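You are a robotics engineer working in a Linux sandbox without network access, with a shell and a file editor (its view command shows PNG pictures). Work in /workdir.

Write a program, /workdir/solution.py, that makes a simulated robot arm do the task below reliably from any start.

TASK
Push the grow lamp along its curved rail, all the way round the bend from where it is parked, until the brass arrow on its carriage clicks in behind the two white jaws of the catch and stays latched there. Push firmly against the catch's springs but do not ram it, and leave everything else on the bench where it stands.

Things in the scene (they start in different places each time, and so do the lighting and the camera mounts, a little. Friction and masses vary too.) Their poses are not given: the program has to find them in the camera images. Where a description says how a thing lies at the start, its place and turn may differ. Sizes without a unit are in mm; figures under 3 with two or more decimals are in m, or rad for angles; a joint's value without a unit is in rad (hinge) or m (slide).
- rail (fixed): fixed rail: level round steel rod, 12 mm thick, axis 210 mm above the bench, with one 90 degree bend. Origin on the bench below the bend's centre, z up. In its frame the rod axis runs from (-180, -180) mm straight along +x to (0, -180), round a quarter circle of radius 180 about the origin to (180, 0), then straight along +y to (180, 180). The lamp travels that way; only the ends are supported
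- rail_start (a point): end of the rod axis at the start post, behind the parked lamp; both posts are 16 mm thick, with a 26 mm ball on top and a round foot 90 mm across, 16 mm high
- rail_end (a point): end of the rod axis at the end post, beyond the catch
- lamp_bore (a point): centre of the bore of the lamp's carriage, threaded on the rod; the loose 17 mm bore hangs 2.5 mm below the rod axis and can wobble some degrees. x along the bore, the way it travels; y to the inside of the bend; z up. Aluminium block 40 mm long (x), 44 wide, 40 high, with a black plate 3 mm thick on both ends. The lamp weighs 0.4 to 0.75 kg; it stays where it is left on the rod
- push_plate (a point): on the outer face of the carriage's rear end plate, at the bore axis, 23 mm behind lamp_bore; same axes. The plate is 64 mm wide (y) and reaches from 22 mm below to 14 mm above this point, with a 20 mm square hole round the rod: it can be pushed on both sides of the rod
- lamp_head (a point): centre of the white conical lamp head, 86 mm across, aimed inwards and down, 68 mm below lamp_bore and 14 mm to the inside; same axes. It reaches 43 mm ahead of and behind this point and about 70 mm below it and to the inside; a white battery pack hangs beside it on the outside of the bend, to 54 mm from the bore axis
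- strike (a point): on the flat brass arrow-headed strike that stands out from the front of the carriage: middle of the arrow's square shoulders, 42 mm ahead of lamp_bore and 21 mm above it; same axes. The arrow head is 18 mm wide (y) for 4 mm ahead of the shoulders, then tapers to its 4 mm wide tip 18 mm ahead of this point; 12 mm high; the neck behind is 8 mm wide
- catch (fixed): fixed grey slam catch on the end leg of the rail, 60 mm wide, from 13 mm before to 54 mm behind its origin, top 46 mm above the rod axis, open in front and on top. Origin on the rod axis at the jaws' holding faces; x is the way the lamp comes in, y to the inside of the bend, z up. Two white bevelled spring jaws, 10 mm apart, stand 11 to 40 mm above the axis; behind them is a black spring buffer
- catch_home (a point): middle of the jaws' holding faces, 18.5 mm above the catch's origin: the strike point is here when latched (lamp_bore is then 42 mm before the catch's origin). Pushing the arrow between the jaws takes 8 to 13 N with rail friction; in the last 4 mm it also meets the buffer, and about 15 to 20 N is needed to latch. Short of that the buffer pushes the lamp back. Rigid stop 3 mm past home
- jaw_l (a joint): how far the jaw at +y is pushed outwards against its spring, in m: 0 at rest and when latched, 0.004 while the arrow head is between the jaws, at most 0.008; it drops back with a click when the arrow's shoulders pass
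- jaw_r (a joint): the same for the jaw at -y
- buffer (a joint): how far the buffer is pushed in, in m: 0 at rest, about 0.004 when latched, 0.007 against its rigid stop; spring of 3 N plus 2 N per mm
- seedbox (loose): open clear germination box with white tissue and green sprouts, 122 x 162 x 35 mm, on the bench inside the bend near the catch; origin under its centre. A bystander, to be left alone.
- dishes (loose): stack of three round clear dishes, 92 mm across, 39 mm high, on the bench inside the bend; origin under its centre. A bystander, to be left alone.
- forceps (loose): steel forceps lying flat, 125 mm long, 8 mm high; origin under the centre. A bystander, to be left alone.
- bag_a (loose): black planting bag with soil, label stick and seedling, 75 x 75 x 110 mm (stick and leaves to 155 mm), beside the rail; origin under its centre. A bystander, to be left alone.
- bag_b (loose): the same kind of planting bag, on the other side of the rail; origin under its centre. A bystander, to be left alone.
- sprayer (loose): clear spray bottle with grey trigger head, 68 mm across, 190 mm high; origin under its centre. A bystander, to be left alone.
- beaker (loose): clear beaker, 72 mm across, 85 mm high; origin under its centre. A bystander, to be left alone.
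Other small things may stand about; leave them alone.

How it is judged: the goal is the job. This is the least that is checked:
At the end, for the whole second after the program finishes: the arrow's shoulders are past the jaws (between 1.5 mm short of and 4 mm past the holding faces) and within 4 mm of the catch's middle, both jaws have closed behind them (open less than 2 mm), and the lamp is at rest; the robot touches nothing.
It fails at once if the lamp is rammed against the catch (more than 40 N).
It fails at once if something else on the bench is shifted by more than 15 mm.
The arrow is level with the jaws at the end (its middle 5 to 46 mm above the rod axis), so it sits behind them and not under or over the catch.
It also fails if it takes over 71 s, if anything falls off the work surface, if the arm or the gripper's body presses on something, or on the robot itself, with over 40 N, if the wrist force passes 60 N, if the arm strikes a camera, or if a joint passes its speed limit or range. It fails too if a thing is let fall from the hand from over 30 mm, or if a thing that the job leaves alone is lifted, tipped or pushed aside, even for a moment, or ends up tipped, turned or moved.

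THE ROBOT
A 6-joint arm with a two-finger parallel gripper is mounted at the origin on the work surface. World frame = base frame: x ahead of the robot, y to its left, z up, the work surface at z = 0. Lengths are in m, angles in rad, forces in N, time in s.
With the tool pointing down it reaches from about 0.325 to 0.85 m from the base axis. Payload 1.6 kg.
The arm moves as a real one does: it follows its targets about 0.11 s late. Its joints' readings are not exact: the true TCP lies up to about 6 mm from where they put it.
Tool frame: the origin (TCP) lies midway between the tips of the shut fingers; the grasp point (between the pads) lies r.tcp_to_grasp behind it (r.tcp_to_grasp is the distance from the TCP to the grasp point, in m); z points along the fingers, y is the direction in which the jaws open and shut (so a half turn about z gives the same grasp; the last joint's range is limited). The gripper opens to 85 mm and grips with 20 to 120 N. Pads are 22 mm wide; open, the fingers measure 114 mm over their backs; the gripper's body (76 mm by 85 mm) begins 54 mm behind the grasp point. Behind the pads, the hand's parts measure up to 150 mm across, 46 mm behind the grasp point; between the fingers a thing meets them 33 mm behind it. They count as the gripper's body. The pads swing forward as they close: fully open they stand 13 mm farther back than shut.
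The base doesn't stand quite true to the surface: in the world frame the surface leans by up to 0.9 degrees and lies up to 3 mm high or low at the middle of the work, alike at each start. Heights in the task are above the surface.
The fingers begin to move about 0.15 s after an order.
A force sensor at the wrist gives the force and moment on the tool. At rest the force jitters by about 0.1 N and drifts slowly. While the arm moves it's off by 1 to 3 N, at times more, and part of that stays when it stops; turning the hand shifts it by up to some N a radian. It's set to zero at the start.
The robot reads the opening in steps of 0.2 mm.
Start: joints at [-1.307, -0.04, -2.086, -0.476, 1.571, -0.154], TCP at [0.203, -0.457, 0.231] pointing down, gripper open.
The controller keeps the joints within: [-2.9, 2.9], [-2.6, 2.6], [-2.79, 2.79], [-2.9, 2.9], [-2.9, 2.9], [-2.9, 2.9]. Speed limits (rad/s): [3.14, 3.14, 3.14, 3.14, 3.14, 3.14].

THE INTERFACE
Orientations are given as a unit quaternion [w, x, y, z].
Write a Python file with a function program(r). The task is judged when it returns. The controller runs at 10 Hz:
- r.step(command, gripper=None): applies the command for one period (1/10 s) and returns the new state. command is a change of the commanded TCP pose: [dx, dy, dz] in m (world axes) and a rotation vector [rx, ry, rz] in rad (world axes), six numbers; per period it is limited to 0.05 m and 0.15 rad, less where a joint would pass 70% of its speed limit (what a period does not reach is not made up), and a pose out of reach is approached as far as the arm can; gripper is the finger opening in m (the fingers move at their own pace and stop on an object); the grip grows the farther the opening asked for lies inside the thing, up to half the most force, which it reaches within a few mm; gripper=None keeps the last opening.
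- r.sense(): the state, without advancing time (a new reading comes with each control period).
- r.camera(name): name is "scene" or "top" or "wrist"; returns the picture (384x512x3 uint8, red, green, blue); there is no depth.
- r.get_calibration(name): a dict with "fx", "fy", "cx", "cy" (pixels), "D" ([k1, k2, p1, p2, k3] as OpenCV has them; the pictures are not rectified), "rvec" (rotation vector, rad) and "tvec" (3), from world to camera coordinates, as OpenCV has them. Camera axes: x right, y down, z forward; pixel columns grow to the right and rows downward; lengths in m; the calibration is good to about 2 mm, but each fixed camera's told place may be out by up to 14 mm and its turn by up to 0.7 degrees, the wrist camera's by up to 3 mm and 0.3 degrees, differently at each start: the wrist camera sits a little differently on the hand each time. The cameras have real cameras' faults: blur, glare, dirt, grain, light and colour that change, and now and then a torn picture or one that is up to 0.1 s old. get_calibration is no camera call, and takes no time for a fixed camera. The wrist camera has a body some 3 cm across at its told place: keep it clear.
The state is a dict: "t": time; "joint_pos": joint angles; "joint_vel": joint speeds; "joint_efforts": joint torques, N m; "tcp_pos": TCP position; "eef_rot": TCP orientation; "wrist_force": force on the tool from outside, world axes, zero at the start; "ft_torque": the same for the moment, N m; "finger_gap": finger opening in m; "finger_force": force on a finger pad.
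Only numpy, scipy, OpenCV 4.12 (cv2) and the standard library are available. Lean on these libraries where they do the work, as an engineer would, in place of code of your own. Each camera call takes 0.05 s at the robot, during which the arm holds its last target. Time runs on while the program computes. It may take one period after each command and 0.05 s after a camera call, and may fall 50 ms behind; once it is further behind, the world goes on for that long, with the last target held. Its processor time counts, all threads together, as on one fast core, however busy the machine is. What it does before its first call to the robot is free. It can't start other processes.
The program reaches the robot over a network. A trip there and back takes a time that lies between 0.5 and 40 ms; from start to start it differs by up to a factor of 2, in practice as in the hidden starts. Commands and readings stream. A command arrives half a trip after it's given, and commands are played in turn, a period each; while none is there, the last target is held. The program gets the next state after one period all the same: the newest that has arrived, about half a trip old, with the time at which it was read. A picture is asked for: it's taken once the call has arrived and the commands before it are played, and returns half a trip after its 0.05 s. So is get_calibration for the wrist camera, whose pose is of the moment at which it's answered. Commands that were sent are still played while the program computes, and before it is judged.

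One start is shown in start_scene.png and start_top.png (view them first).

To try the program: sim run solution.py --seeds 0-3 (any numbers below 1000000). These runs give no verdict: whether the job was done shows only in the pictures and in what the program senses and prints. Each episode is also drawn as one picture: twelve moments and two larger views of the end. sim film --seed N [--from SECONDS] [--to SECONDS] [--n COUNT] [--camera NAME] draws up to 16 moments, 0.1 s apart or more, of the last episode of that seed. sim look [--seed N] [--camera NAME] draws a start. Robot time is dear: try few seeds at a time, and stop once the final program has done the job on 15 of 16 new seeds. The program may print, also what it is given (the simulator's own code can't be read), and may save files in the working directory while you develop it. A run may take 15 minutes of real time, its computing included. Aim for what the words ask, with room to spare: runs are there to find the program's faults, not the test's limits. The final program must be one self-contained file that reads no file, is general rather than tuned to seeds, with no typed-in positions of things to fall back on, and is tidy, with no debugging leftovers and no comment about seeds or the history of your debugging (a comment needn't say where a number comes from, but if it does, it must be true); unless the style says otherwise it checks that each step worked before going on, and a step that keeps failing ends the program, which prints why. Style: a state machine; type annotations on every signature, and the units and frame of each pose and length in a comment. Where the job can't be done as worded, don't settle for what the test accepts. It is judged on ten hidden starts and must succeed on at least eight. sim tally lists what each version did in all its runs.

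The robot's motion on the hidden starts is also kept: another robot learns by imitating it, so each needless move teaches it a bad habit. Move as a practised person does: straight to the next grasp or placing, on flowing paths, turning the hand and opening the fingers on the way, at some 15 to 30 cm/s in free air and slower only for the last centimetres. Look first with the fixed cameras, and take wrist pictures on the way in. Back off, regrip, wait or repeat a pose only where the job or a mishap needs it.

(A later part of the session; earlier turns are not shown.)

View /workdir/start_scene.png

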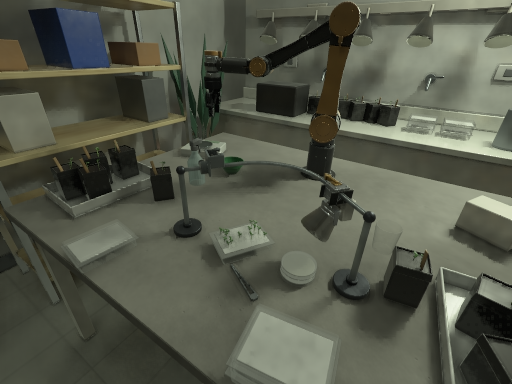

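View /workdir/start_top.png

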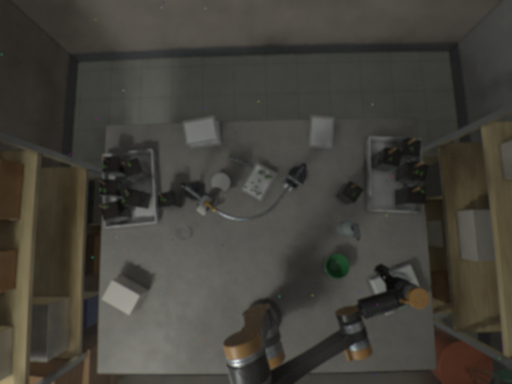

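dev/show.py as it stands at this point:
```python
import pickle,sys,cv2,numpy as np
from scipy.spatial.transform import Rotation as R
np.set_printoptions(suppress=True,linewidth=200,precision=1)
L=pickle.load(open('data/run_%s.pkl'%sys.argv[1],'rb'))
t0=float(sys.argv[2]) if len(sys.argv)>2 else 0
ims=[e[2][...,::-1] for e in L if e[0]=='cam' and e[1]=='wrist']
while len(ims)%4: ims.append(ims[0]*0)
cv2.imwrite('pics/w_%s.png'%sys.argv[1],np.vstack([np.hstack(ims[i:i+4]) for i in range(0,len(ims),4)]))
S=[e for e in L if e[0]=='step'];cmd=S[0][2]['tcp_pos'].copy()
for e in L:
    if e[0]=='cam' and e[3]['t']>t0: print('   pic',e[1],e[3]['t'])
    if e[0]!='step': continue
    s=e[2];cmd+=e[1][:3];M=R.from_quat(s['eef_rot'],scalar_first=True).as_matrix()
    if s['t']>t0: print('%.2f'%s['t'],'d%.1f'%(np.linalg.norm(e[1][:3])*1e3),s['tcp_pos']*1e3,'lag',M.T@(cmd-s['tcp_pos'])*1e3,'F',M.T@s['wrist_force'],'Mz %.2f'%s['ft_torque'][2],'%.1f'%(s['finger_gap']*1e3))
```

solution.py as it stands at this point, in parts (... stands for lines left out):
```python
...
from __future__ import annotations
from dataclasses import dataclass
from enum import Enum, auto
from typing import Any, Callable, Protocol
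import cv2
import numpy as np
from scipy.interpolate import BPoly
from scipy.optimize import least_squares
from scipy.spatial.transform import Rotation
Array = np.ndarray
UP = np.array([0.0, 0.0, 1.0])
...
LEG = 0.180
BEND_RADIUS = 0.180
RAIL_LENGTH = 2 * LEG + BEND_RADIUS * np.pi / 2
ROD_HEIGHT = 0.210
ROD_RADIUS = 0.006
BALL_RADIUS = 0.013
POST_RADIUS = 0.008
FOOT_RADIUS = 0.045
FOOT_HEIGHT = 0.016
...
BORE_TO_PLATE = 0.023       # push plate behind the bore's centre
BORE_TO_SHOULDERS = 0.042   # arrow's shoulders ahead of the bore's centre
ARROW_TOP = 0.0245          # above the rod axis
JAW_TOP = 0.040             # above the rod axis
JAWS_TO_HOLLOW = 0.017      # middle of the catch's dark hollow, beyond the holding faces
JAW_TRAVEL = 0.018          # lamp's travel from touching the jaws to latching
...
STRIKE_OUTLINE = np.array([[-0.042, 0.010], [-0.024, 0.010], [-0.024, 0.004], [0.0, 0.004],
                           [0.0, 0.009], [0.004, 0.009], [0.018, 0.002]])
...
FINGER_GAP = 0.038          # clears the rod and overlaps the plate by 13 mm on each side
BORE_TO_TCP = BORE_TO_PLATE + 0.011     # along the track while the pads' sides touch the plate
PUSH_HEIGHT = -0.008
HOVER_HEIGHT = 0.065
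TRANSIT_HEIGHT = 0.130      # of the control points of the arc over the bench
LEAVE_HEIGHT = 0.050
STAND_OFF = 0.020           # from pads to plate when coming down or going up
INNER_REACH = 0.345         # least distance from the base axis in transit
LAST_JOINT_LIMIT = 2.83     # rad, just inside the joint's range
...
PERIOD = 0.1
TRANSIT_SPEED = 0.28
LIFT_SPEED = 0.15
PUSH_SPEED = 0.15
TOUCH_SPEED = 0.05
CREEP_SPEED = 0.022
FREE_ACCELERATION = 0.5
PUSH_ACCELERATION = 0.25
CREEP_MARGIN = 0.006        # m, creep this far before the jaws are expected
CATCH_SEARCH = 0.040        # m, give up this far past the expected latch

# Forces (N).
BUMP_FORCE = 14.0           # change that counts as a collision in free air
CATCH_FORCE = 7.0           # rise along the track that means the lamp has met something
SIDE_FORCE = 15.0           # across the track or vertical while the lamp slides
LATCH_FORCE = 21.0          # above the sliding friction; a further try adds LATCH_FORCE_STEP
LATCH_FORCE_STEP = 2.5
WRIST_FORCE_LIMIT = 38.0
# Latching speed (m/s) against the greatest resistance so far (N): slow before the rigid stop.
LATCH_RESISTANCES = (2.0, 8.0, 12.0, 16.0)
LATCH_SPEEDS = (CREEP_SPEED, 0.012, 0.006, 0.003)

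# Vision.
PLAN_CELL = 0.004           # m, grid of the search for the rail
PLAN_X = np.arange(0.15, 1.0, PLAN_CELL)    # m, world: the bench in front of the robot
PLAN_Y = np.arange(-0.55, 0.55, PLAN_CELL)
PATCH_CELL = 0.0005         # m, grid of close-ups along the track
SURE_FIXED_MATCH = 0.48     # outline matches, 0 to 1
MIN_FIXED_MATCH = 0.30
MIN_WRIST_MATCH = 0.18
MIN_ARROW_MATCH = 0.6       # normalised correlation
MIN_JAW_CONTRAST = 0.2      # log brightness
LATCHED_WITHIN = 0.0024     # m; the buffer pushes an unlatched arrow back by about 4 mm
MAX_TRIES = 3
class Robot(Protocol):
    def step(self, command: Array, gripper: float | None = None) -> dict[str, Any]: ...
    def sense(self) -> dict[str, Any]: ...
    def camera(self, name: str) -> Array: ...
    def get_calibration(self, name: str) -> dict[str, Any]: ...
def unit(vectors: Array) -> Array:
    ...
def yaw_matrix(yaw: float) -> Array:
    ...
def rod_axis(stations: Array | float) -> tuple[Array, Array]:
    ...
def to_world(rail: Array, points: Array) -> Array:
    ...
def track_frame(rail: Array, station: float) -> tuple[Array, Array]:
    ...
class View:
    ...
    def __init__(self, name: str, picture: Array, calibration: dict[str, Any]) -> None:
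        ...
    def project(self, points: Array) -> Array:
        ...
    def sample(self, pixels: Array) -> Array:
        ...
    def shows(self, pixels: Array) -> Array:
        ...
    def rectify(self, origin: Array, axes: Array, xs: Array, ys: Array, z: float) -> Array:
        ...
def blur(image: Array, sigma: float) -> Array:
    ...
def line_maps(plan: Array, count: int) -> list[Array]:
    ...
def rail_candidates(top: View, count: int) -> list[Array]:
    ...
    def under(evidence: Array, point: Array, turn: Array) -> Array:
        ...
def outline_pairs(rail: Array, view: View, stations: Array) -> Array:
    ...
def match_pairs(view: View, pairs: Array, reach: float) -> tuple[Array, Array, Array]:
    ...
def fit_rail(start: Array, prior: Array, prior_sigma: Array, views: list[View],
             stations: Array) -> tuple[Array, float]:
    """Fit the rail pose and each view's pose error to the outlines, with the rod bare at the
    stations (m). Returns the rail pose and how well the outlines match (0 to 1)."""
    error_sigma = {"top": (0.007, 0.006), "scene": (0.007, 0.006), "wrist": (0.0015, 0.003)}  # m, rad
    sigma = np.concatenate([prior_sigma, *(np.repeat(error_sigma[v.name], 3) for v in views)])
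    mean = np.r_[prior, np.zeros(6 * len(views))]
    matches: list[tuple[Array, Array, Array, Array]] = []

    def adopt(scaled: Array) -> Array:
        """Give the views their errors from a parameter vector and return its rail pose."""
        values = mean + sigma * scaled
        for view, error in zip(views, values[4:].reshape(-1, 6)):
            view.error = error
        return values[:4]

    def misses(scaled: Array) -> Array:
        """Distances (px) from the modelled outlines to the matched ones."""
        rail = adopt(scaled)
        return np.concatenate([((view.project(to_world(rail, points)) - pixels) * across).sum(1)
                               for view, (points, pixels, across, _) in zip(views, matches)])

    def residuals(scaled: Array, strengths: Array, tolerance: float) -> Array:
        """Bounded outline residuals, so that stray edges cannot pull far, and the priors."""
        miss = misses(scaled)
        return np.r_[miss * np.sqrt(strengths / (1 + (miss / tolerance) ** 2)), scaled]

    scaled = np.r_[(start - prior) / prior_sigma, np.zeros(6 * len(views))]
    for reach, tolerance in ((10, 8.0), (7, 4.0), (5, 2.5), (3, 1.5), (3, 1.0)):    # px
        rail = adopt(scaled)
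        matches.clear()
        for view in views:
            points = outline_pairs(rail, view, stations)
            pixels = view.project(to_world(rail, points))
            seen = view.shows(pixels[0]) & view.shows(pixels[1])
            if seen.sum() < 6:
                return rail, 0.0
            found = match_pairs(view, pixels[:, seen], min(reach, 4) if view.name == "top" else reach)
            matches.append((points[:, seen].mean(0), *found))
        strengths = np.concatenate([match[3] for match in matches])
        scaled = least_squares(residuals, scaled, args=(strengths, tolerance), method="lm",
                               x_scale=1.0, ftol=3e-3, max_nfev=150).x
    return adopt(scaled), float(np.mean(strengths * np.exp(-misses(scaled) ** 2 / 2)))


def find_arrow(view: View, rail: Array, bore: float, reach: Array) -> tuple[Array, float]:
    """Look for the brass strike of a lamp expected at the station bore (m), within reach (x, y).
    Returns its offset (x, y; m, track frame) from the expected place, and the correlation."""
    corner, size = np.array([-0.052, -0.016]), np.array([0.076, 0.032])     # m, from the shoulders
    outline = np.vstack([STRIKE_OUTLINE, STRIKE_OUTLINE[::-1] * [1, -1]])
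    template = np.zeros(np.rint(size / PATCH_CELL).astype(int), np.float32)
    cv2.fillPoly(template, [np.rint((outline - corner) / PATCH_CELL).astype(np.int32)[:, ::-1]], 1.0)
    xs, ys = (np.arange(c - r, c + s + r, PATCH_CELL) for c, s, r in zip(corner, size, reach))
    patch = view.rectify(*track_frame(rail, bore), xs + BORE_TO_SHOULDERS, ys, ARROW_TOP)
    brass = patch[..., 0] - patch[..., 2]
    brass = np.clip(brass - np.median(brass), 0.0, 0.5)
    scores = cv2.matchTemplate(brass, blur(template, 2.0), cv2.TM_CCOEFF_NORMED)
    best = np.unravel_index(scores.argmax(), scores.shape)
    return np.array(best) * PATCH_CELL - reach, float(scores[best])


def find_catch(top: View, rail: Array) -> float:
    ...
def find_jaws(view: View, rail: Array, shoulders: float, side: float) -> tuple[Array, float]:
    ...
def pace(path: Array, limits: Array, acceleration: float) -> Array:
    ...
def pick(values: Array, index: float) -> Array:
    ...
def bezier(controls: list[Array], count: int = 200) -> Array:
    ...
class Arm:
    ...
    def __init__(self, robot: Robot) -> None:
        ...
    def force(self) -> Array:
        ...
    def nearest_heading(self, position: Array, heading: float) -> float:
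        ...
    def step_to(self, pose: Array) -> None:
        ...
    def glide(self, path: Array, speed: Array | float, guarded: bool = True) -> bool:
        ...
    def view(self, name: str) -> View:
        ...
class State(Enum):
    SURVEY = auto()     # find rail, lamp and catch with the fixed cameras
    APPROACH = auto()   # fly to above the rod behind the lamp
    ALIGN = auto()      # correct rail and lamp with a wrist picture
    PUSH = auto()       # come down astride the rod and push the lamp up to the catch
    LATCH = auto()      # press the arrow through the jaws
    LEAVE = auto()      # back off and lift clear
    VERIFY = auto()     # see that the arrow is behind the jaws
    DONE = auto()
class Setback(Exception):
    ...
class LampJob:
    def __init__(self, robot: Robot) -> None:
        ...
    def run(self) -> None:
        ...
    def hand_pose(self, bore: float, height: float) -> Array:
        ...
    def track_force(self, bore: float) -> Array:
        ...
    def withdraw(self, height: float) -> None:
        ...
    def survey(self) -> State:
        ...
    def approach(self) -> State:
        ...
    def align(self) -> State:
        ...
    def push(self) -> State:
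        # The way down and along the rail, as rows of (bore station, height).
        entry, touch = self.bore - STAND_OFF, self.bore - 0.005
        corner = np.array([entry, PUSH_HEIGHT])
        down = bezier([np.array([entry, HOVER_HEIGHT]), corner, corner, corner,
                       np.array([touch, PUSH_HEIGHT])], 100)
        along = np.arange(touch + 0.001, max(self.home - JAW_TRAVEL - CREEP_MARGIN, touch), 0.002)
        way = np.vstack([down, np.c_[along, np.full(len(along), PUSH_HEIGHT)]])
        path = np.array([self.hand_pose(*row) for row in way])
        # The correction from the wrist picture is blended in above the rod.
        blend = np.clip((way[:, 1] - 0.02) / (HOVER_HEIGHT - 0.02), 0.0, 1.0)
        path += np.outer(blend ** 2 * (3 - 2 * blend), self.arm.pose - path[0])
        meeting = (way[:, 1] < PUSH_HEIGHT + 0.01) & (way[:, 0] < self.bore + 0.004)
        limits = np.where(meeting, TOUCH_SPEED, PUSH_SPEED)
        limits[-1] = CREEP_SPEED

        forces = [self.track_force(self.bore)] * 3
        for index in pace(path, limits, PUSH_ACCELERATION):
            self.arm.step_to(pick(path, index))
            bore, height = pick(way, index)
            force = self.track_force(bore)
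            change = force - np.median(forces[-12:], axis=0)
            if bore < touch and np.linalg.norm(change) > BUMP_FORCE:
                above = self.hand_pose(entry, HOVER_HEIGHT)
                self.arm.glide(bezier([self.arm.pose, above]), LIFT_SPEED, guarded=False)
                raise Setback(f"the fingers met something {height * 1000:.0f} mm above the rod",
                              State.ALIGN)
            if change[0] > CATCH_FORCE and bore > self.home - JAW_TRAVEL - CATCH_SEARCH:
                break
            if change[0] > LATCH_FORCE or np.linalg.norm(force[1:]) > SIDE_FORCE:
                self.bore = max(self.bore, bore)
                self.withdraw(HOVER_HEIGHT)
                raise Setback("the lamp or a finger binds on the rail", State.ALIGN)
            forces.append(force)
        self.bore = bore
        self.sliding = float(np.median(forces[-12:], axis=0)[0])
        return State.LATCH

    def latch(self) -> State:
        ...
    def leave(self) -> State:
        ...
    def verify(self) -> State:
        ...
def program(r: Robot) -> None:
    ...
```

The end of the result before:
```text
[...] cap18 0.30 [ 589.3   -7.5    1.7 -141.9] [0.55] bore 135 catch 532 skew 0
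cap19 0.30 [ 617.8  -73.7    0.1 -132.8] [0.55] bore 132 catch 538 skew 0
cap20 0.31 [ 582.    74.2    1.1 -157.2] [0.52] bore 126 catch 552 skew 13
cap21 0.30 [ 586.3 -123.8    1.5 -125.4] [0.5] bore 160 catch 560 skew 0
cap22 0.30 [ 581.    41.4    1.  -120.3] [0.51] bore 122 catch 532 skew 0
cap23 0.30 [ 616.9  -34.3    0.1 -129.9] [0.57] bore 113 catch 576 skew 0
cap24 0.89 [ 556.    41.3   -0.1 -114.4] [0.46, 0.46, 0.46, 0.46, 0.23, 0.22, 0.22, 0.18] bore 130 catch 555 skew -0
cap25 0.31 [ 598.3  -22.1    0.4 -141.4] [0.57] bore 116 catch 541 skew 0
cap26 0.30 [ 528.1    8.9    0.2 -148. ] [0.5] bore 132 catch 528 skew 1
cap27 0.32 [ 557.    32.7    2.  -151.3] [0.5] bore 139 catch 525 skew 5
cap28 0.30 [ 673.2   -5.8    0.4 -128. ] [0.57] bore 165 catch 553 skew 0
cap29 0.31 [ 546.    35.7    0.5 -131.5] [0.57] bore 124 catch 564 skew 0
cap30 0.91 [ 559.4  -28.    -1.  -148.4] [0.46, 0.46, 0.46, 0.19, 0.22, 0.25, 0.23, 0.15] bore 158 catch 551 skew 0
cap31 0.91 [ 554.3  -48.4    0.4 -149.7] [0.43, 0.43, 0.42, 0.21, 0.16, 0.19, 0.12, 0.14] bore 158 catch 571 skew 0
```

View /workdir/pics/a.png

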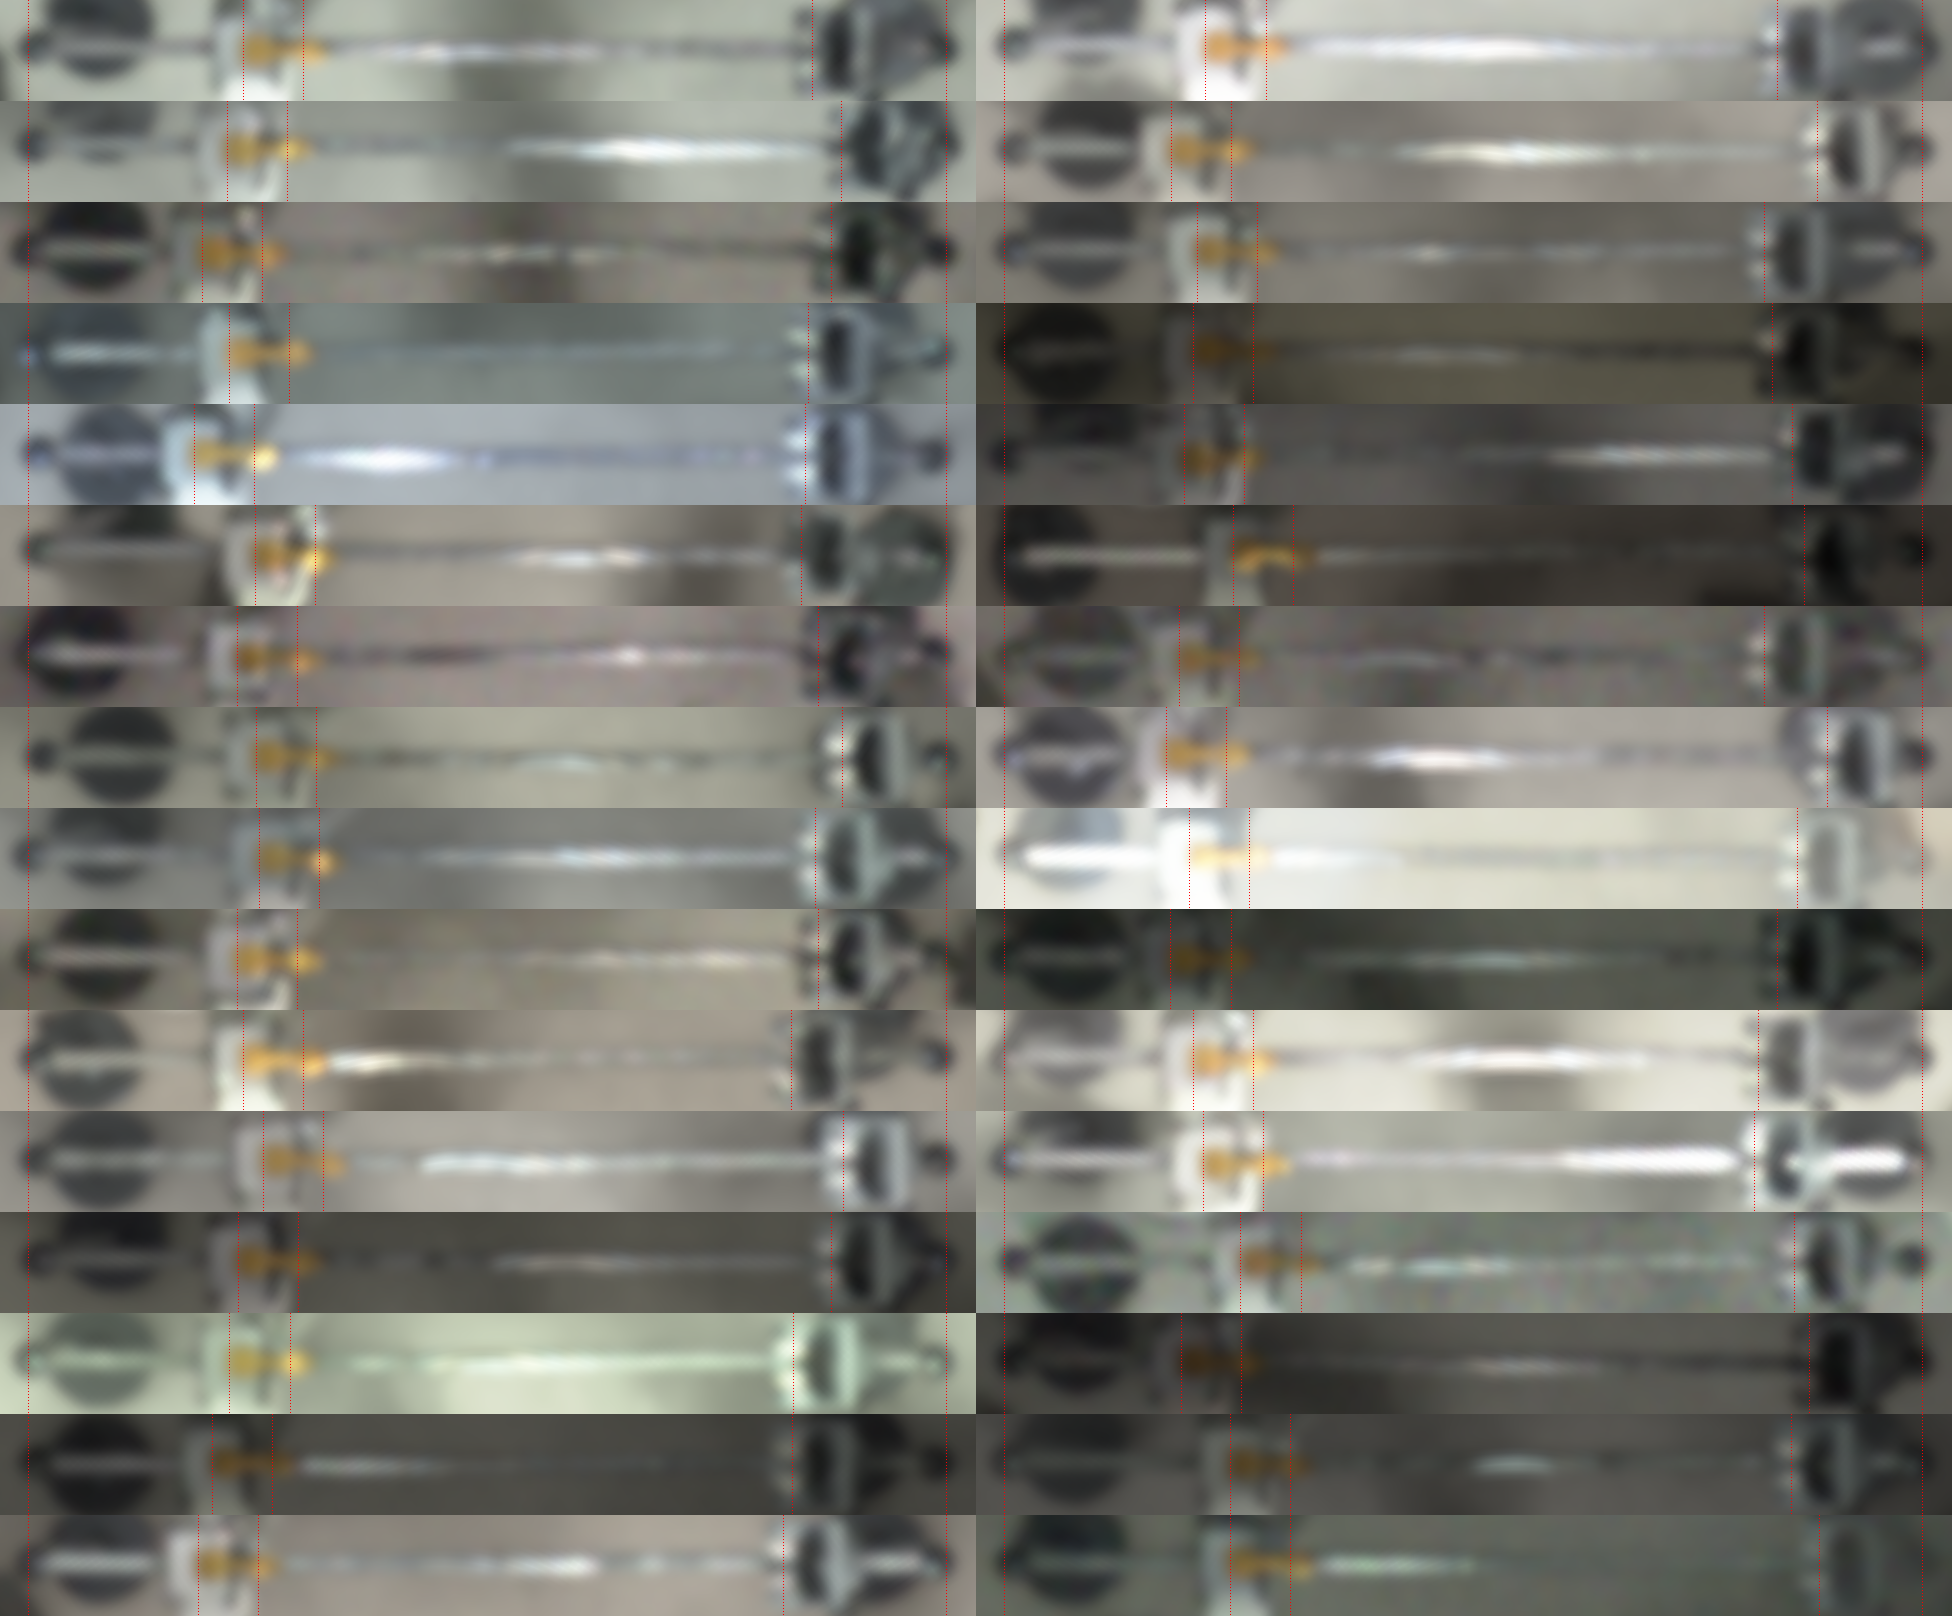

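```bash
cd /workdir; (cat solution.py; echo "LATCH_FORCE=7.0; LATCH_FORCE_STEP=16.5"; cat dev/log.py) > dev/weak.py; sim run dev/weak.py --seeds 2-3; python3 dev/show.py 7f29ec33 8.3;  python3 dev/show.py e2302e66 80
```

View /workdir/pics/w_7f29ec33.png

```text
seed 2: ran (16.5 s, 0.42 s of it while the program computed)
  peaks (forces smoothed over 0.04 s; joint_speed as a share of its limit): {'wrist_N': 27.51, 'joint_speed': 0.39}
  printed:
    VERIFY failed: the arrow is 9.8 mm short of the holding faces
    The lamp is latched in the catch.
    log 7f29ec33
seed 3: ran (15.64 s, 0.42 s of it while the program computed)
  peaks (forces smoothed over 0.04 s; joint_speed as a share of its limit): {'wrist_N': 29.74, 'joint_speed': 0.41}
  printed:
    VERIFY failed: the arrow is 9.8 mm short of the holding faces
    The lamp is latched in the catch.
    log e2302e66
seed 2 drawn, picture: /workdir/pics/film_40_2.png
seed 3 drawn, picture: /workdir/pics/film_40_3.png
2 run
8.32 d3.5 [ 409.9 -102.9  201.5] lag [ 5.  -1.1 -0. ] F [-0.8 -0.8  0.4] Mz 0.02 38.0
8.43 d2.2 [ 411.7 -106.6  201.5] lag [ 3.1 -1.1 -0.1] F [-0.1 -1.1  0.4] Mz 0.01 38.0
8.53 d2.2 [ 413.  -109.1  201.5] lag [ 2.5 -1.1 -0.1] F [-0.6 -0.3  0.8] Mz 0.00 38.0
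8.62 d2.2 [ 414.1 -111.2  201.4] lag [ 2.4 -1.  -0.1] F [-0.6  0.3  1. ] Mz -0.00 38.0
8.72 d2.2 [ 415.1 -113.1  201.5] lag [ 2.4 -1.  -0.1] F [-1.1 -0.8  1.8] Mz 0.04 38.0
8.82 d2.2 [ 416.2 -114.9  201.6] lag [ 2.5 -0.8  0. ] F [-3.7 -1.7  0.4] Mz 0.13 38.0
8.93 d2.1 [ 417.1 -116.6  201.4] lag [ 2.6 -0.8 -0.1] F [-6.1 -0.6 -0.3] Mz 0.05 38.0
9.03 d1.7 [ 418.  -118.3  201.4] lag [ 2.4 -0.7 -0.2] F [-6.8  0.2 -0.9] Mz 0.04 38.0
9.12 d1.6 [ 418.8 -119.8  201.3] lag [ 2.3 -0.6 -0.2] F [-7.2 -0.4 -1.2] Mz 0.03 38.0
9.22 d1.5 [ 419.5 -121.   201.3] lag [ 2.3 -0.6 -0.3] F [-8.6 -0.2 -1.1] Mz 0.02 38.0
9.32 d2.1 [ 420.1 -121.9  201.3] lag [-0.9 -0.5 -0.3] F [-5.3 -0.8 -0.1] Mz 0.02 38.0
9.43 d4.6 [ 420.  -121.9  201.6] lag [-5.3 -0.6  0. ] F [-1.6 -0.5  2.1] Mz 0.03 38.0
9.53 d4.6 [ 418.8 -120.5  202.9] lag [-8.2 -0.9  1.3] F [1.  0.7 0.5] Mz 0.02 38.0
9.62 d6.2 [ 416.  -116.9  202.9] lag [-9.8 -1.8 -0.2] F [ 0.6  0.5 -0.5] Mz 0.00 38.0
9.72 d10.3 [ 413.3 -111.   204.3] lag [-5.6 -1.7 -8.7] F [ 1.5 -0.4  0.5] Mz 0.01 38.0
9.82 d13.7 [ 411.3 -105.8  210.8] lag [ -0.4  -1.1 -15.9] F [1.  0.  1.7] Mz -0.00 38.0
9.93 d13.7 [ 411.3 -105.   223.4] lag [  0.3  -0.8 -17. ] F [0.7 1.4 0.1] Mz 0.00 38.0
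10.03 d10.6 [ 411.4 -104.9  236.8] lag [  0.3  -0.6 -14.3] F [-1.2 -0.3 -1.2] Mz 0.00 38.0
10.12 d6.4 [ 411.5 -104.9  247.8] lag [ 0.3 -0.6 -9.6] F [ 0.9  0.  -0.3] Mz 0.00 38.0
10.22 d2.2 [ 411.5 -104.9  255. ] lag [ 0.3 -0.6 -4.5] F [ 0.7  0.3 -0.4] Mz 0.00 38.0
   pic wrist 10.2917
10.41 d1.8 [ 411.6 -105.   258.9] lag [ 0.2 -0.5  1.2] F [0.2 0.1 0. ] Mz 0.01 38.0
10.51 d3.1 [ 412.  -105.1  259.1] lag [-0.3 -0.2  4.5] F [ 0.2 -0.1 -0.5] Mz 0.01 38.0
10.61 d6.2 [ 412.1 -105.3  256.5] lag [-1.7 -0.3  8. ] F [ 0.7 -0.1  0.1] Mz -0.00 38.0
10.71 d8.7 [ 411.3 -104.7  250.3] lag [-3.6 -0.8 10. ] F [-0.1 -1.3 -0.2] Mz 0.01 38.0
10.81 d10.8 [ 410.3 -102.9  241.9] lag [-2.8 -0.9 12.4] F [ 0.3  0.  -0.3] Mz 0.00 38.0
10.91 d9.5 [ 409.6 -101.4  231.8] lag [-1.1 -0.9 11.7] F [ 0.6  0.2 -0.6] Mz 0.00 38.0
11.01 d7.0 [ 409.3 -101.1  222.3] lag [-0.5 -1.   9.2] F [ 0.7  0.1 -0.4] Mz 0.01 38.0
11.11 d5.1 [ 409.4 -101.1  214.8] lag [-0.2 -0.9  6.8] F [-0.7  0.9 -0.6] Mz -0.00 38.0
11.21 d4.9 [ 409.7 -101.3  209.3] lag [ 0.9 -0.7  6. ] F [ 0.7  0.1 -0.8] Mz 0.01 38.0
11.31 d4.8 [ 410.3 -102.3  204.6] lag [ 4.3 -0.4  3. ] F [ 0.1  0.5 -0.2] Mz 0.01 38.0
11.41 d5.0 [ 411.4 -105.5  201.7] lag [ 5.9 -0.8  0.1] F [ 0.4 -0.1 -0.8] Mz 0.01 38.0
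11.51 d3.4 [ 412.9 -109.5  200.4] lag [ 5.1 -1.3 -1.1] F [ 0.1 -0.   0.2] Mz 0.01 38.0
11.61 d2.2 [ 414.9 -113.2  201. ] lag [ 3.1 -1.2 -0.6] F [-0.4  0.1  0.3] Mz 0.00 38.0
11.71 d2.2 [ 416.3 -115.6  201.3] lag [ 2.5 -1.1 -0.3] F [ 0.3 -0.1 -0.3] Mz 0.01 38.0
11.81 d2.2 [ 417.4 -117.8  201.5] lag [ 2.3 -1.  -0.1] F [ 0.6 -0.3 -0.6] Mz 0.00 38.0
11.91 d2.2 [ 418.5 -119.8  201.6] lag [ 2.2 -0.9  0. ] F [ 0.1 -0.2 -0.2] Mz 0.01 38.0
12.01 d2.2 [ 419.5 -121.8  201.6] lag [ 2.2 -0.9  0.1] F [ 0.4  0.1 -0.4] Mz 0.00 38.0
12.11 d2.2 [ 420.5 -123.4  201.6] lag [ 2.5 -0.7  0.1] F [-3.6  0.2 -1. ] Mz -0.00 38.0
12.21 d1.9 [ 421.5 -125.3  201.6] lag [ 2.2 -0.7  0.1] F [-2.4 -0.3 -0.9] Mz -0.00 38.0
12.31 d1.9 [ 422.4 -126.9  201.6] lag [ 2.3 -0.7 -0. ] F [-7.2 -0.3 -3.2] Mz 0.00 38.0
12.41 d1.3 [ 423.2 -128.2  201.5] lag [ 2.1 -0.5 -0.1] F [-11.1   1.1  -5.5] Mz -0.08 38.0
12.51 d0.7 [ 423.8 -129.1  201.5] lag [ 1.7 -0.4 -0.1] F [-12.9   2.   -7. ] Mz -0.17 38.0
12.61 d0.5 [ 424.1 -129.7  201.4] lag [ 1.5 -0.3 -0.2] F [-12.6   2.   -6. ] Mz -0.16 38.0
12.71 d0.5 [ 424.4 -130.1  201.4] lag [ 1.5 -0.3 -0.2] F [-13.6   2.3  -7.3] Mz -0.18 38.0
12.81 d0.5 [ 424.6 -130.5  201.3] lag [ 1.6 -0.3 -0.2] F [-14.7   2.6  -7.5] Mz -0.19 38.0
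12.91 d0.4 [ 424.8 -130.8  201.3] lag [ 1.6 -0.2 -0.3] F [-15.5   2.7  -7.6] Mz -0.22 38.0
13.01 d0.3 [ 424.9 -131.   201.2] lag [ 1.6 -0.2 -0.3] F [-16.3   2.8  -8. ] Mz -0.23 38.0
13.11 d0.3 [ 425.1 -131.2  201.2] lag [ 1.7 -0.2 -0.4] F [-16.4   2.8  -8.4] Mz -0.24 38.0
13.21 d0.3 [ 425.2 -131.4  201.2] lag [ 1.7 -0.1 -0.4] F [-17.1   3.2  -8.4] Mz -0.24 38.0
13.31 d0.3 [ 425.3 -131.6  201.2] lag [ 1.8 -0.1 -0.4] F [-17.9   3.3  -8.7] Mz -0.26 38.0
13.41 d0.3 [ 425.4 -131.8  201.1] lag [ 1.9 -0.1 -0.4] F [-18.1   3.5  -8.8] Mz -0.26 38.0
13.51 d0.3 [ 425.6 -132.   201.1] lag [ 2.  -0.1 -0.5] F [-18.7   3.4  -9.1] Mz -0.27 38.0
13.61 d0.3 [ 425.7 -132.2  201.1] lag [ 2.  -0.  -0.5] F [-19.2   3.8  -9.2] Mz -0.29 38.0
13.71 d0.3 [ 425.8 -132.4  201.1] lag [ 2.1  0.  -0.5] F [-19.8   3.8  -9.6] Mz -0.29 38.0
13.81 d0.3 [ 425.9 -132.6  201. ] lag [ 2.2  0.  -0.6] F [-20.2   3.6  -9.6] Mz -0.30 38.0
13.91 d0.3 [ 426.1 -132.8  201. ] lag [ 2.3  0.1 -0.6] F [-20.7   3.7 -10. ] Mz -0.32 38.0
14.01 d0.3 [ 426.2 -132.9  200.9] lag [ 2.3  0.1 -0.6] F [-21.1   4.1  -9.9] Mz -0.32 38.0
14.11 d0.3 [ 426.3 -133.1  200.9] lag [ 2.4  0.1 -0.6] F [-23.6   4.7 -11.7] Mz -0.37 38.0
14.21 d2.1 [ 426.3 -133.1  200.9] lag [ 0.3  0.1 -0.7] F [-23.9   5.1 -11.3] Mz -0.37 38.0
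14.31 d4.6 [ 426.1 -132.9  201. ] lag [-4.  -0.  -0.5] F [-13.6   1.4  -1.4] Mz -0.23 38.0
14.41 d4.6 [ 424.6 -130.3  201.2] lag [-5.6 -0.1 -0.4] F [-9.   0.4  1.2] Mz -0.05 38.0
14.51 d6.2 [ 422.7 -129.2  202.8] lag [-9.8 -1.3 -0.2] F [0.9 0.1 0.1] Mz 0.01 38.0
14.61 d10.3 [ 419.8 -124.5  204.6] lag [-6.6 -1.8 -8.5] F [ 0.  -0.3  0.9] Mz 0.01 38.0
14.71 d13.7 [ 417.7 -119.2  210.9] lag [ -1.3  -1.4 -15.8] F [-0.5 -0.6  1.2] Mz 0.00 38.0
14.81 d13.7 [ 417.6 -118.4  223.6] lag [ -0.6  -1.1 -16.8] F [ 0.2 -0.   0.2] Mz -0.00 38.0
14.91 d10.6 [ 417.8 -118.3  237. ] lag [ -0.5  -0.9 -14. ] F [-0.4  0.8 -0.4] Mz 0.00 38.0
15.01 d6.4 [ 417.9 -118.3  248. ] lag [-0.6 -0.9 -9.4] F [ 0.3  0.8 -0.9] Mz -0.00 38.0
15.11 d2.2 [ 417.8 -118.3  255.2] lag [-0.5 -0.9 -4.3] F [-0.6  1.  -0.6] Mz -0.00 38.0
   pic wrist 15.175
```

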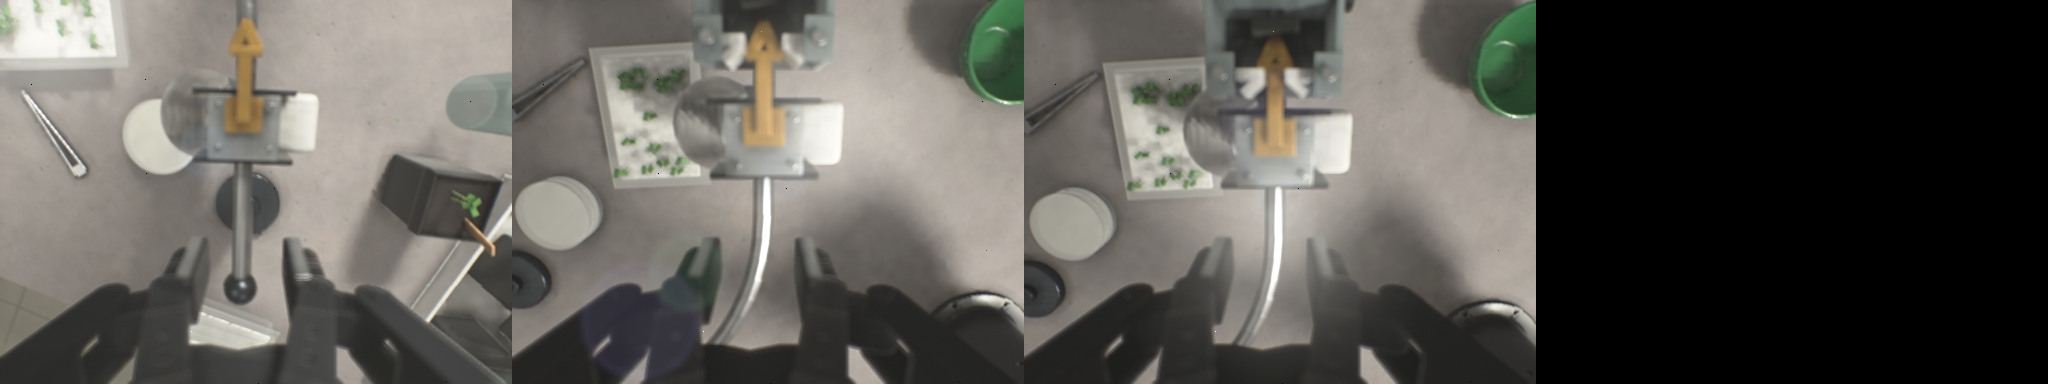

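```bash
cd /workdir; python3 - <<'E'
import re,ast
s=open('solution.py').read()
s=s.replace('''    error_sigma = {"top": (0.007, 0.006), "scene": (0.007, 0.006), "wrist": (0.0015, 0.003)}  # m, rad
''','').replace("np.repeat(error_sigma[v.name], 3)","np.repeat(CAMERA_SIGMA[v.name], 3)")
s=s.replace("SURE_FIXED_MATCH = 0.48",'''# Expected error of each camera's told place (m) and turn (rad).
CAMERA_SIGMA = {"top": (0.007, 0.006), "scene": (0.007, 0.006), "wrist": (0.0015, 0.003)}
SURE_FIXED_MATCH = 0.48''',1)
s=s.replace('''    """Fit the rail pose and each view's pose error to the outlines, with the rod bare at the
    stations (m). Returns the rail pose and how well the outlines match (0 to 1)."""''','''    """Fit the rail pose and each view's pose error to the outlines, with the rod bare at the
    stations (m). start and prior are rail poses; prior_sigma (m, m, m, rad) is how far the prior
    is trusted. Returns the rail pose and how well the outlines match (0 to 1)."""''')
s=s.replace("within reach (x, y).\n    Returns its offset","within reach\n    (x, y; m). Returns its offset").replace("from the expected place, and the correlation","from there, and the correlation")
s=s.replace("# The way down and along the rail, as rows of (bore station, height).","# The way down and along the rail, as rows of (bore station, height above the rod) in m.")
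s=s.replace("WRIST_FORCE_LIMIT = 38.0","WRIST_FORCE_LIMIT = 35.0    # in any direction; ends the latching push")
open('solution.py','w').write(s)
for c in re.findall(r'^([A-Z_]+) =',s,re.M):
    if len(re.findall(r'\b'+c+r'\b',s))<2: print('unused',c)
for n in ast.walk(ast.parse(s)):
    if isinstance(n,ast.FunctionDef) and (n.returns is None or any(a.annotation is None and a.arg!='self' for a in n.args.args)): print('untyped',n.name)
print(max(map(len,s.splitlines())))
E
sed -n '/^class LampJob/,$p' solution.py; sim run solution.py --seeds 200-207
```

```text
102
class LampJob:
    def __init__(self, robot: Robot) -> None:
        self.arm = Arm(robot)
        self.rail = np.zeros(4)     # rail pose, world
        self.bore = 0.0             # m, station of the lamp's bore
        self.home = 0.0             # m, station of the bore when latched
        self.sliding = 0.0          # N, force read along the track while the lamp slides freely
        self.latch_force = LATCH_FORCE

    def run(self) -> None:
        steps: dict[State, Callable[[], State]] = {
            State.SURVEY: self.survey, State.APPROACH: self.approach, State.ALIGN: self.align,
            State.PUSH: self.push, State.LATCH: self.latch, State.LEAVE: self.leave,
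            State.VERIFY: self.verify}
        failures = dict.fromkeys(State, 0)
        state = State.SURVEY
        while state is not State.DONE:
            try:
                state = steps[state]()
            except Setback as setback:
                failures[state] += 1
                print(f"{state.name} failed: {setback.reason}")
                if setback.resume is None or failures[state] >= MAX_TRIES:
                    print("Giving up: the lamp is not known to be latched.")
                    return
                state = setback.resume
        print("The lamp is latched in the catch.")

    def hand_pose(self, bore: float, height: float) -> Array:
        """Hand pose (world) centred on the rod and square to the plate of a lamp at the station
        bore (m), with the TCP at height (m) above the rod axis."""
        position = to_world(self.rail, rod_axis(bore - BORE_TO_TCP)[0]) + height * UP
        ahead = track_frame(self.rail, bore)[1][0]
        return np.r_[position, self.arm.nearest_heading(position, np.arctan2(ahead[1], ahead[0]))]

    def track_force(self, bore: float) -> Array:
        """Force that the hand exerts (N, track frame at the station bore)."""
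        return -track_frame(self.rail, bore)[1] @ self.arm.force

    def withdraw(self, height: float) -> None:
        """Ease straight back off the plate, then curve up to height (m) above the rod axis."""
        low, high = (self.hand_pose(self.bore - STAND_OFF, z) for z in (PUSH_HEIGHT, height))
        path = bezier([self.arm.pose, low, low, low, high])
        touching = np.linalg.norm(path[:, :3] - path[0, :3], axis=1) < 0.6 * STAND_OFF
        self.arm.glide(path, np.where(touching, TOUCH_SPEED, LIFT_SPEED), guarded=False)

    def survey(self) -> State:
        top, scene = self.arm.view("top"), self.arm.view("scene")
        bare = np.r_[np.linspace(0.025, 0.075, 4), np.linspace(0.21, RAIL_LENGTH - 0.11, 24)]
        sigma = np.array([0.05, 0.05, 0.003, 0.3])      # m, m, m, rad
        middle = 2 * LEG / 3    # m, station about which the first leg is searched for the lamp
        best = 0.0
        for guess in rail_candidates(top, 8):
            rail, match = fit_rail(guess, guess, sigma, [top, scene], bare)
            offset, score = find_arrow(top, rail, middle, np.array([0.07, 0.006]))
            if match > best and score >= MIN_ARROW_MATCH:
                best, self.rail, self.bore = match, rail, middle + offset[0]
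                self.home = find_catch(top, rail) - BORE_TO_SHOULDERS
            if best >= SURE_FIXED_MATCH:
                break
        if best < MIN_FIXED_MATCH:
            raise Setback("the fixed cameras show no rail with the lamp on it", State.SURVEY)
        return State.APPROACH

    def approach(self) -> State:
        start, goal = self.arm.pose, self.hand_pose(self.bore - STAND_OFF, HOVER_HEIGHT)
        rise, fall = start + 0.15 * (goal - start), goal.copy()
        rise[2] = fall[2] = self.rail[2] + ROD_HEIGHT + TRANSIT_HEIGHT
        fall[2] -= 0.02
        path = bezier([start, rise, fall, goal])
        # Bow the path outwards if it would pass too near the base.
        radii = np.linalg.norm(path[:, :2], axis=1)
        bow = np.sin(np.linspace(0.0, np.pi, len(path))) * max(INNER_REACH - radii.min(), 0.0)
        path[:, :2] *= (1 + bow / radii)[:, None]
        if not self.arm.glide(path, TRANSIT_SPEED):
            raise Setback("the hand met something on its way to the lamp", None)
        return State.ALIGN

    def align(self) -> State:
        wrist = self.arm.view("wrist")
        offset, score = find_arrow(wrist, self.rail, self.bore, np.array([0.03, 0.03]))
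        if score < MIN_ARROW_MATCH:
            raise Setback("the wrist camera does not see the arrow", State.ALIGN)
        start = self.rail + np.r_[offset @ track_frame(self.rail, self.bore)[1][:2], 0.0]
        behind = np.arange(max(0.02, self.bore - 0.13), self.bore - 0.035, 0.005)
        ahead = np.arange(self.bore + 0.07, min(self.bore + 0.12, self.home + 0.02), 0.005)
        sigma = np.array([0.006, 0.006, 0.003, 0.006])      # m, m, m, rad
        rail, match = fit_rail(start, self.rail, sigma, [wrist], np.r_[behind, ahead])
        if match < MIN_WRIST_MATCH:
            raise Setback("the wrist camera does not see the rod behind the lamp", State.ALIGN)
        self.rail = rail
        self.bore += find_arrow(wrist, rail, self.bore, np.array([0.03, 0.008]))[0][0]
        return State.PUSH

    def push(self) -> State:
        # The way down and along the rail, as rows of (bore station, height above the rod) in m.
        entry, touch = self.bore - STAND_OFF, self.bore - 0.005
        corner = np.array([entry, PUSH_HEIGHT])
        down = bezier([np.array([entry, HOVER_HEIGHT]), corner, corner, corner,
                       np.array([touch, PUSH_HEIGHT])], 100)
        along = np.arange(touch + 0.001, max(self.home - JAW_TRAVEL - CREEP_MARGIN, touch), 0.002)
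        way = np.vstack([down, np.c_[along, np.full(len(along), PUSH_HEIGHT)]])
        path = np.array([self.hand_pose(*row) for row in way])
        # The correction from the wrist picture is blended in above the rod.
        blend = np.clip((way[:, 1] - 0.02) / (HOVER_HEIGHT - 0.02), 0.0, 1.0)
        path += np.outer(blend ** 2 * (3 - 2 * blend), self.arm.pose - path[0])
        meeting = (way[:, 1] < PUSH_HEIGHT + 0.01) & (way[:, 0] < self.bore + 0.004)
        limits = np.where(meeting, TOUCH_SPEED, PUSH_SPEED)
        limits[-1] = CREEP_SPEED

        forces = [self.track_force(self.bore)] * 3
        for index in pace(path, limits, PUSH_ACCELERATION):
            self.arm.step_to(pick(path, index))
            bore, height = pick(way, index)
            force = self.track_force(bore)
            change = force - np.median(forces[-12:], axis=0)
            if bore < touch and np.linalg.norm(change) > BUMP_FORCE:
                above = self.hand_pose(entry, HOVER_HEIGHT)
                self.arm.glide(bezier([self.arm.pose, above]), LIFT_SPEED, guarded=False)
                raise Setback(f"the fingers met something {height * 1000:.0f} mm above the rod",
                              State.ALIGN)
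            if change[0] > CATCH_FORCE and bore > self.home - JAW_TRAVEL - CATCH_SEARCH:
                break
            if change[0] > LATCH_FORCE or np.linalg.norm(force[1:]) > SIDE_FORCE:
                self.bore = max(self.bore, bore)
                self.withdraw(HOVER_HEIGHT)
                raise Setback("the lamp or a finger binds on the rail", State.ALIGN)
            forces.append(force)
        self.bore = bore
        self.sliding = float(np.median(forces[-12:], axis=0)[0])
        return State.LATCH

    def latch(self) -> State:
        peak = 0.0      # N, greatest resistance so far
        while self.bore < self.home + CATCH_SEARCH:
            force = self.track_force(self.bore)
            peak = max(peak, force[0] - self.sliding)
            if peak >= self.latch_force or np.linalg.norm(force) > WRIST_FORCE_LIMIT:
                return State.LEAVE
            self.bore += PERIOD * np.interp(peak, LATCH_RESISTANCES, LATCH_SPEEDS)
            self.arm.step_to(self.hand_pose(self.bore, PUSH_HEIGHT))
        self.withdraw(LEAVE_HEIGHT)
        raise Setback("no catch was felt where it was seen", None)

    def leave(self) -> State:
        self.withdraw(LEAVE_HEIGHT)
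        return State.VERIFY

    def verify(self) -> State:
        wrist = self.arm.view("wrist")
        offset, score = find_arrow(wrist, self.rail, self.bore, np.array([0.025, 0.02]))
        if score < MIN_ARROW_MATCH:
            raise Setback("the wrist camera does not see the arrow", State.VERIFY)
        self.bore += offset[0]
        faces, contrast = find_jaws(wrist, self.rail, self.bore + BORE_TO_SHOULDERS, offset[1])
        if contrast < MIN_JAW_CONTRAST:
            raise Setback("the wrist camera does not see the jaws", State.VERIFY)
        if faces.mean() > LATCHED_WITHIN:
            self.home = self.bore + faces.mean()
            self.latch_force += LATCH_FORCE_STEP
            raise Setback(f"the arrow is {faces.mean() * 1000:.1f} mm short of the holding faces",
                          State.PUSH)
        return State.DONE


def program(r: Robot) -> None:
    cv2.setNumThreads(1)
    LampJob(r).run()
seed 200: ran (13.54 s, 0.46 s of it while the program computed)
  peaks (forces smoothed over 0.04 s; joint_speed as a share of its limit): {'wrist_N': 24.28, 'joint_speed': 0.4}
  printed:
    The lamp is latched in the catch.
seed 201: ran (12.77 s, 0.39 s of it while the program computed)
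  peaks (forces smoothed over 0.04 s; joint_speed as a share of its limit): {'wrist_N': 26.5, 'joint_speed': 0.41}
  printed:
    The lamp is latched in the catch.
seed 202: ran (13.01 s, 0.42 s of it while the program computed)
  peaks (forces smoothed over 0.04 s; joint_speed as a share of its limit): {'wrist_N': 24.19, 'joint_speed': 0.44}
  printed:
    The lamp is latched in the catch.
seed 203: ran (13.92 s, 1.04 s of it while the program computed)
  peaks (forces smoothed over 0.04 s; joint_speed as a share of its limit): {'wrist_N': 24.14, 'joint_speed': 0.4}
  printed:
    The lamp is latched in the catch.
seed 204: ran (13.27 s, 0.38 s of it while the program computed)
  peaks (forces smoothed over 0.04 s; joint_speed as a share of its limit): {'wrist_N': 25.4, 'joint_speed': 0.42}
  printed:
    The lamp is latched in the catch.
seed 205: ran (13.34 s, 0.36 s of it while the program computed)
  peaks (forces smoothed over 0.04 s; joint_speed as a share of its limit): {'wrist_N': 24.43, 'joint_speed': 0.41}
  printed:
    The lamp is latched in the catch.
seed 206: ran (13.02 s, 0.42 s of it while the program computed)
  peaks (forces smoothed over 0.04 s; joint_speed as a share of its limit): {'wrist_N': 24.13, 'joint_speed': 0.39}
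  printed:
    The lamp is latched in the catch.
seed 207: ran (13.03 s, 0.37 s of it while the program computed)
  peaks (forces smoothed over 0.04 s; joint_speed as a share of its limit): {'wrist_N': 24.84, 'joint_speed': 0.37}
  printed:
    The lamp is latched in the catch.
seed 200 drawn, picture: /workdir/pics/film_48_200.png
seed 201 drawn, picture: /workdir/pics/film_48_201.png
seed 202 drawn, picture: /workdir/pics/film_48_202.png
seed 203 drawn, picture: /workdir/pics/film_48_203.png
seed 204 drawn, picture: /workdir/pics/film_48_204.png
seed 205 drawn, picture: /workdir/pics/film_48_205.png
seed 206 drawn, picture: /workdir/pics/film_48_206.png
seed 207 drawn, picture: /workdir/pics/film_48_207.png
8 run
```

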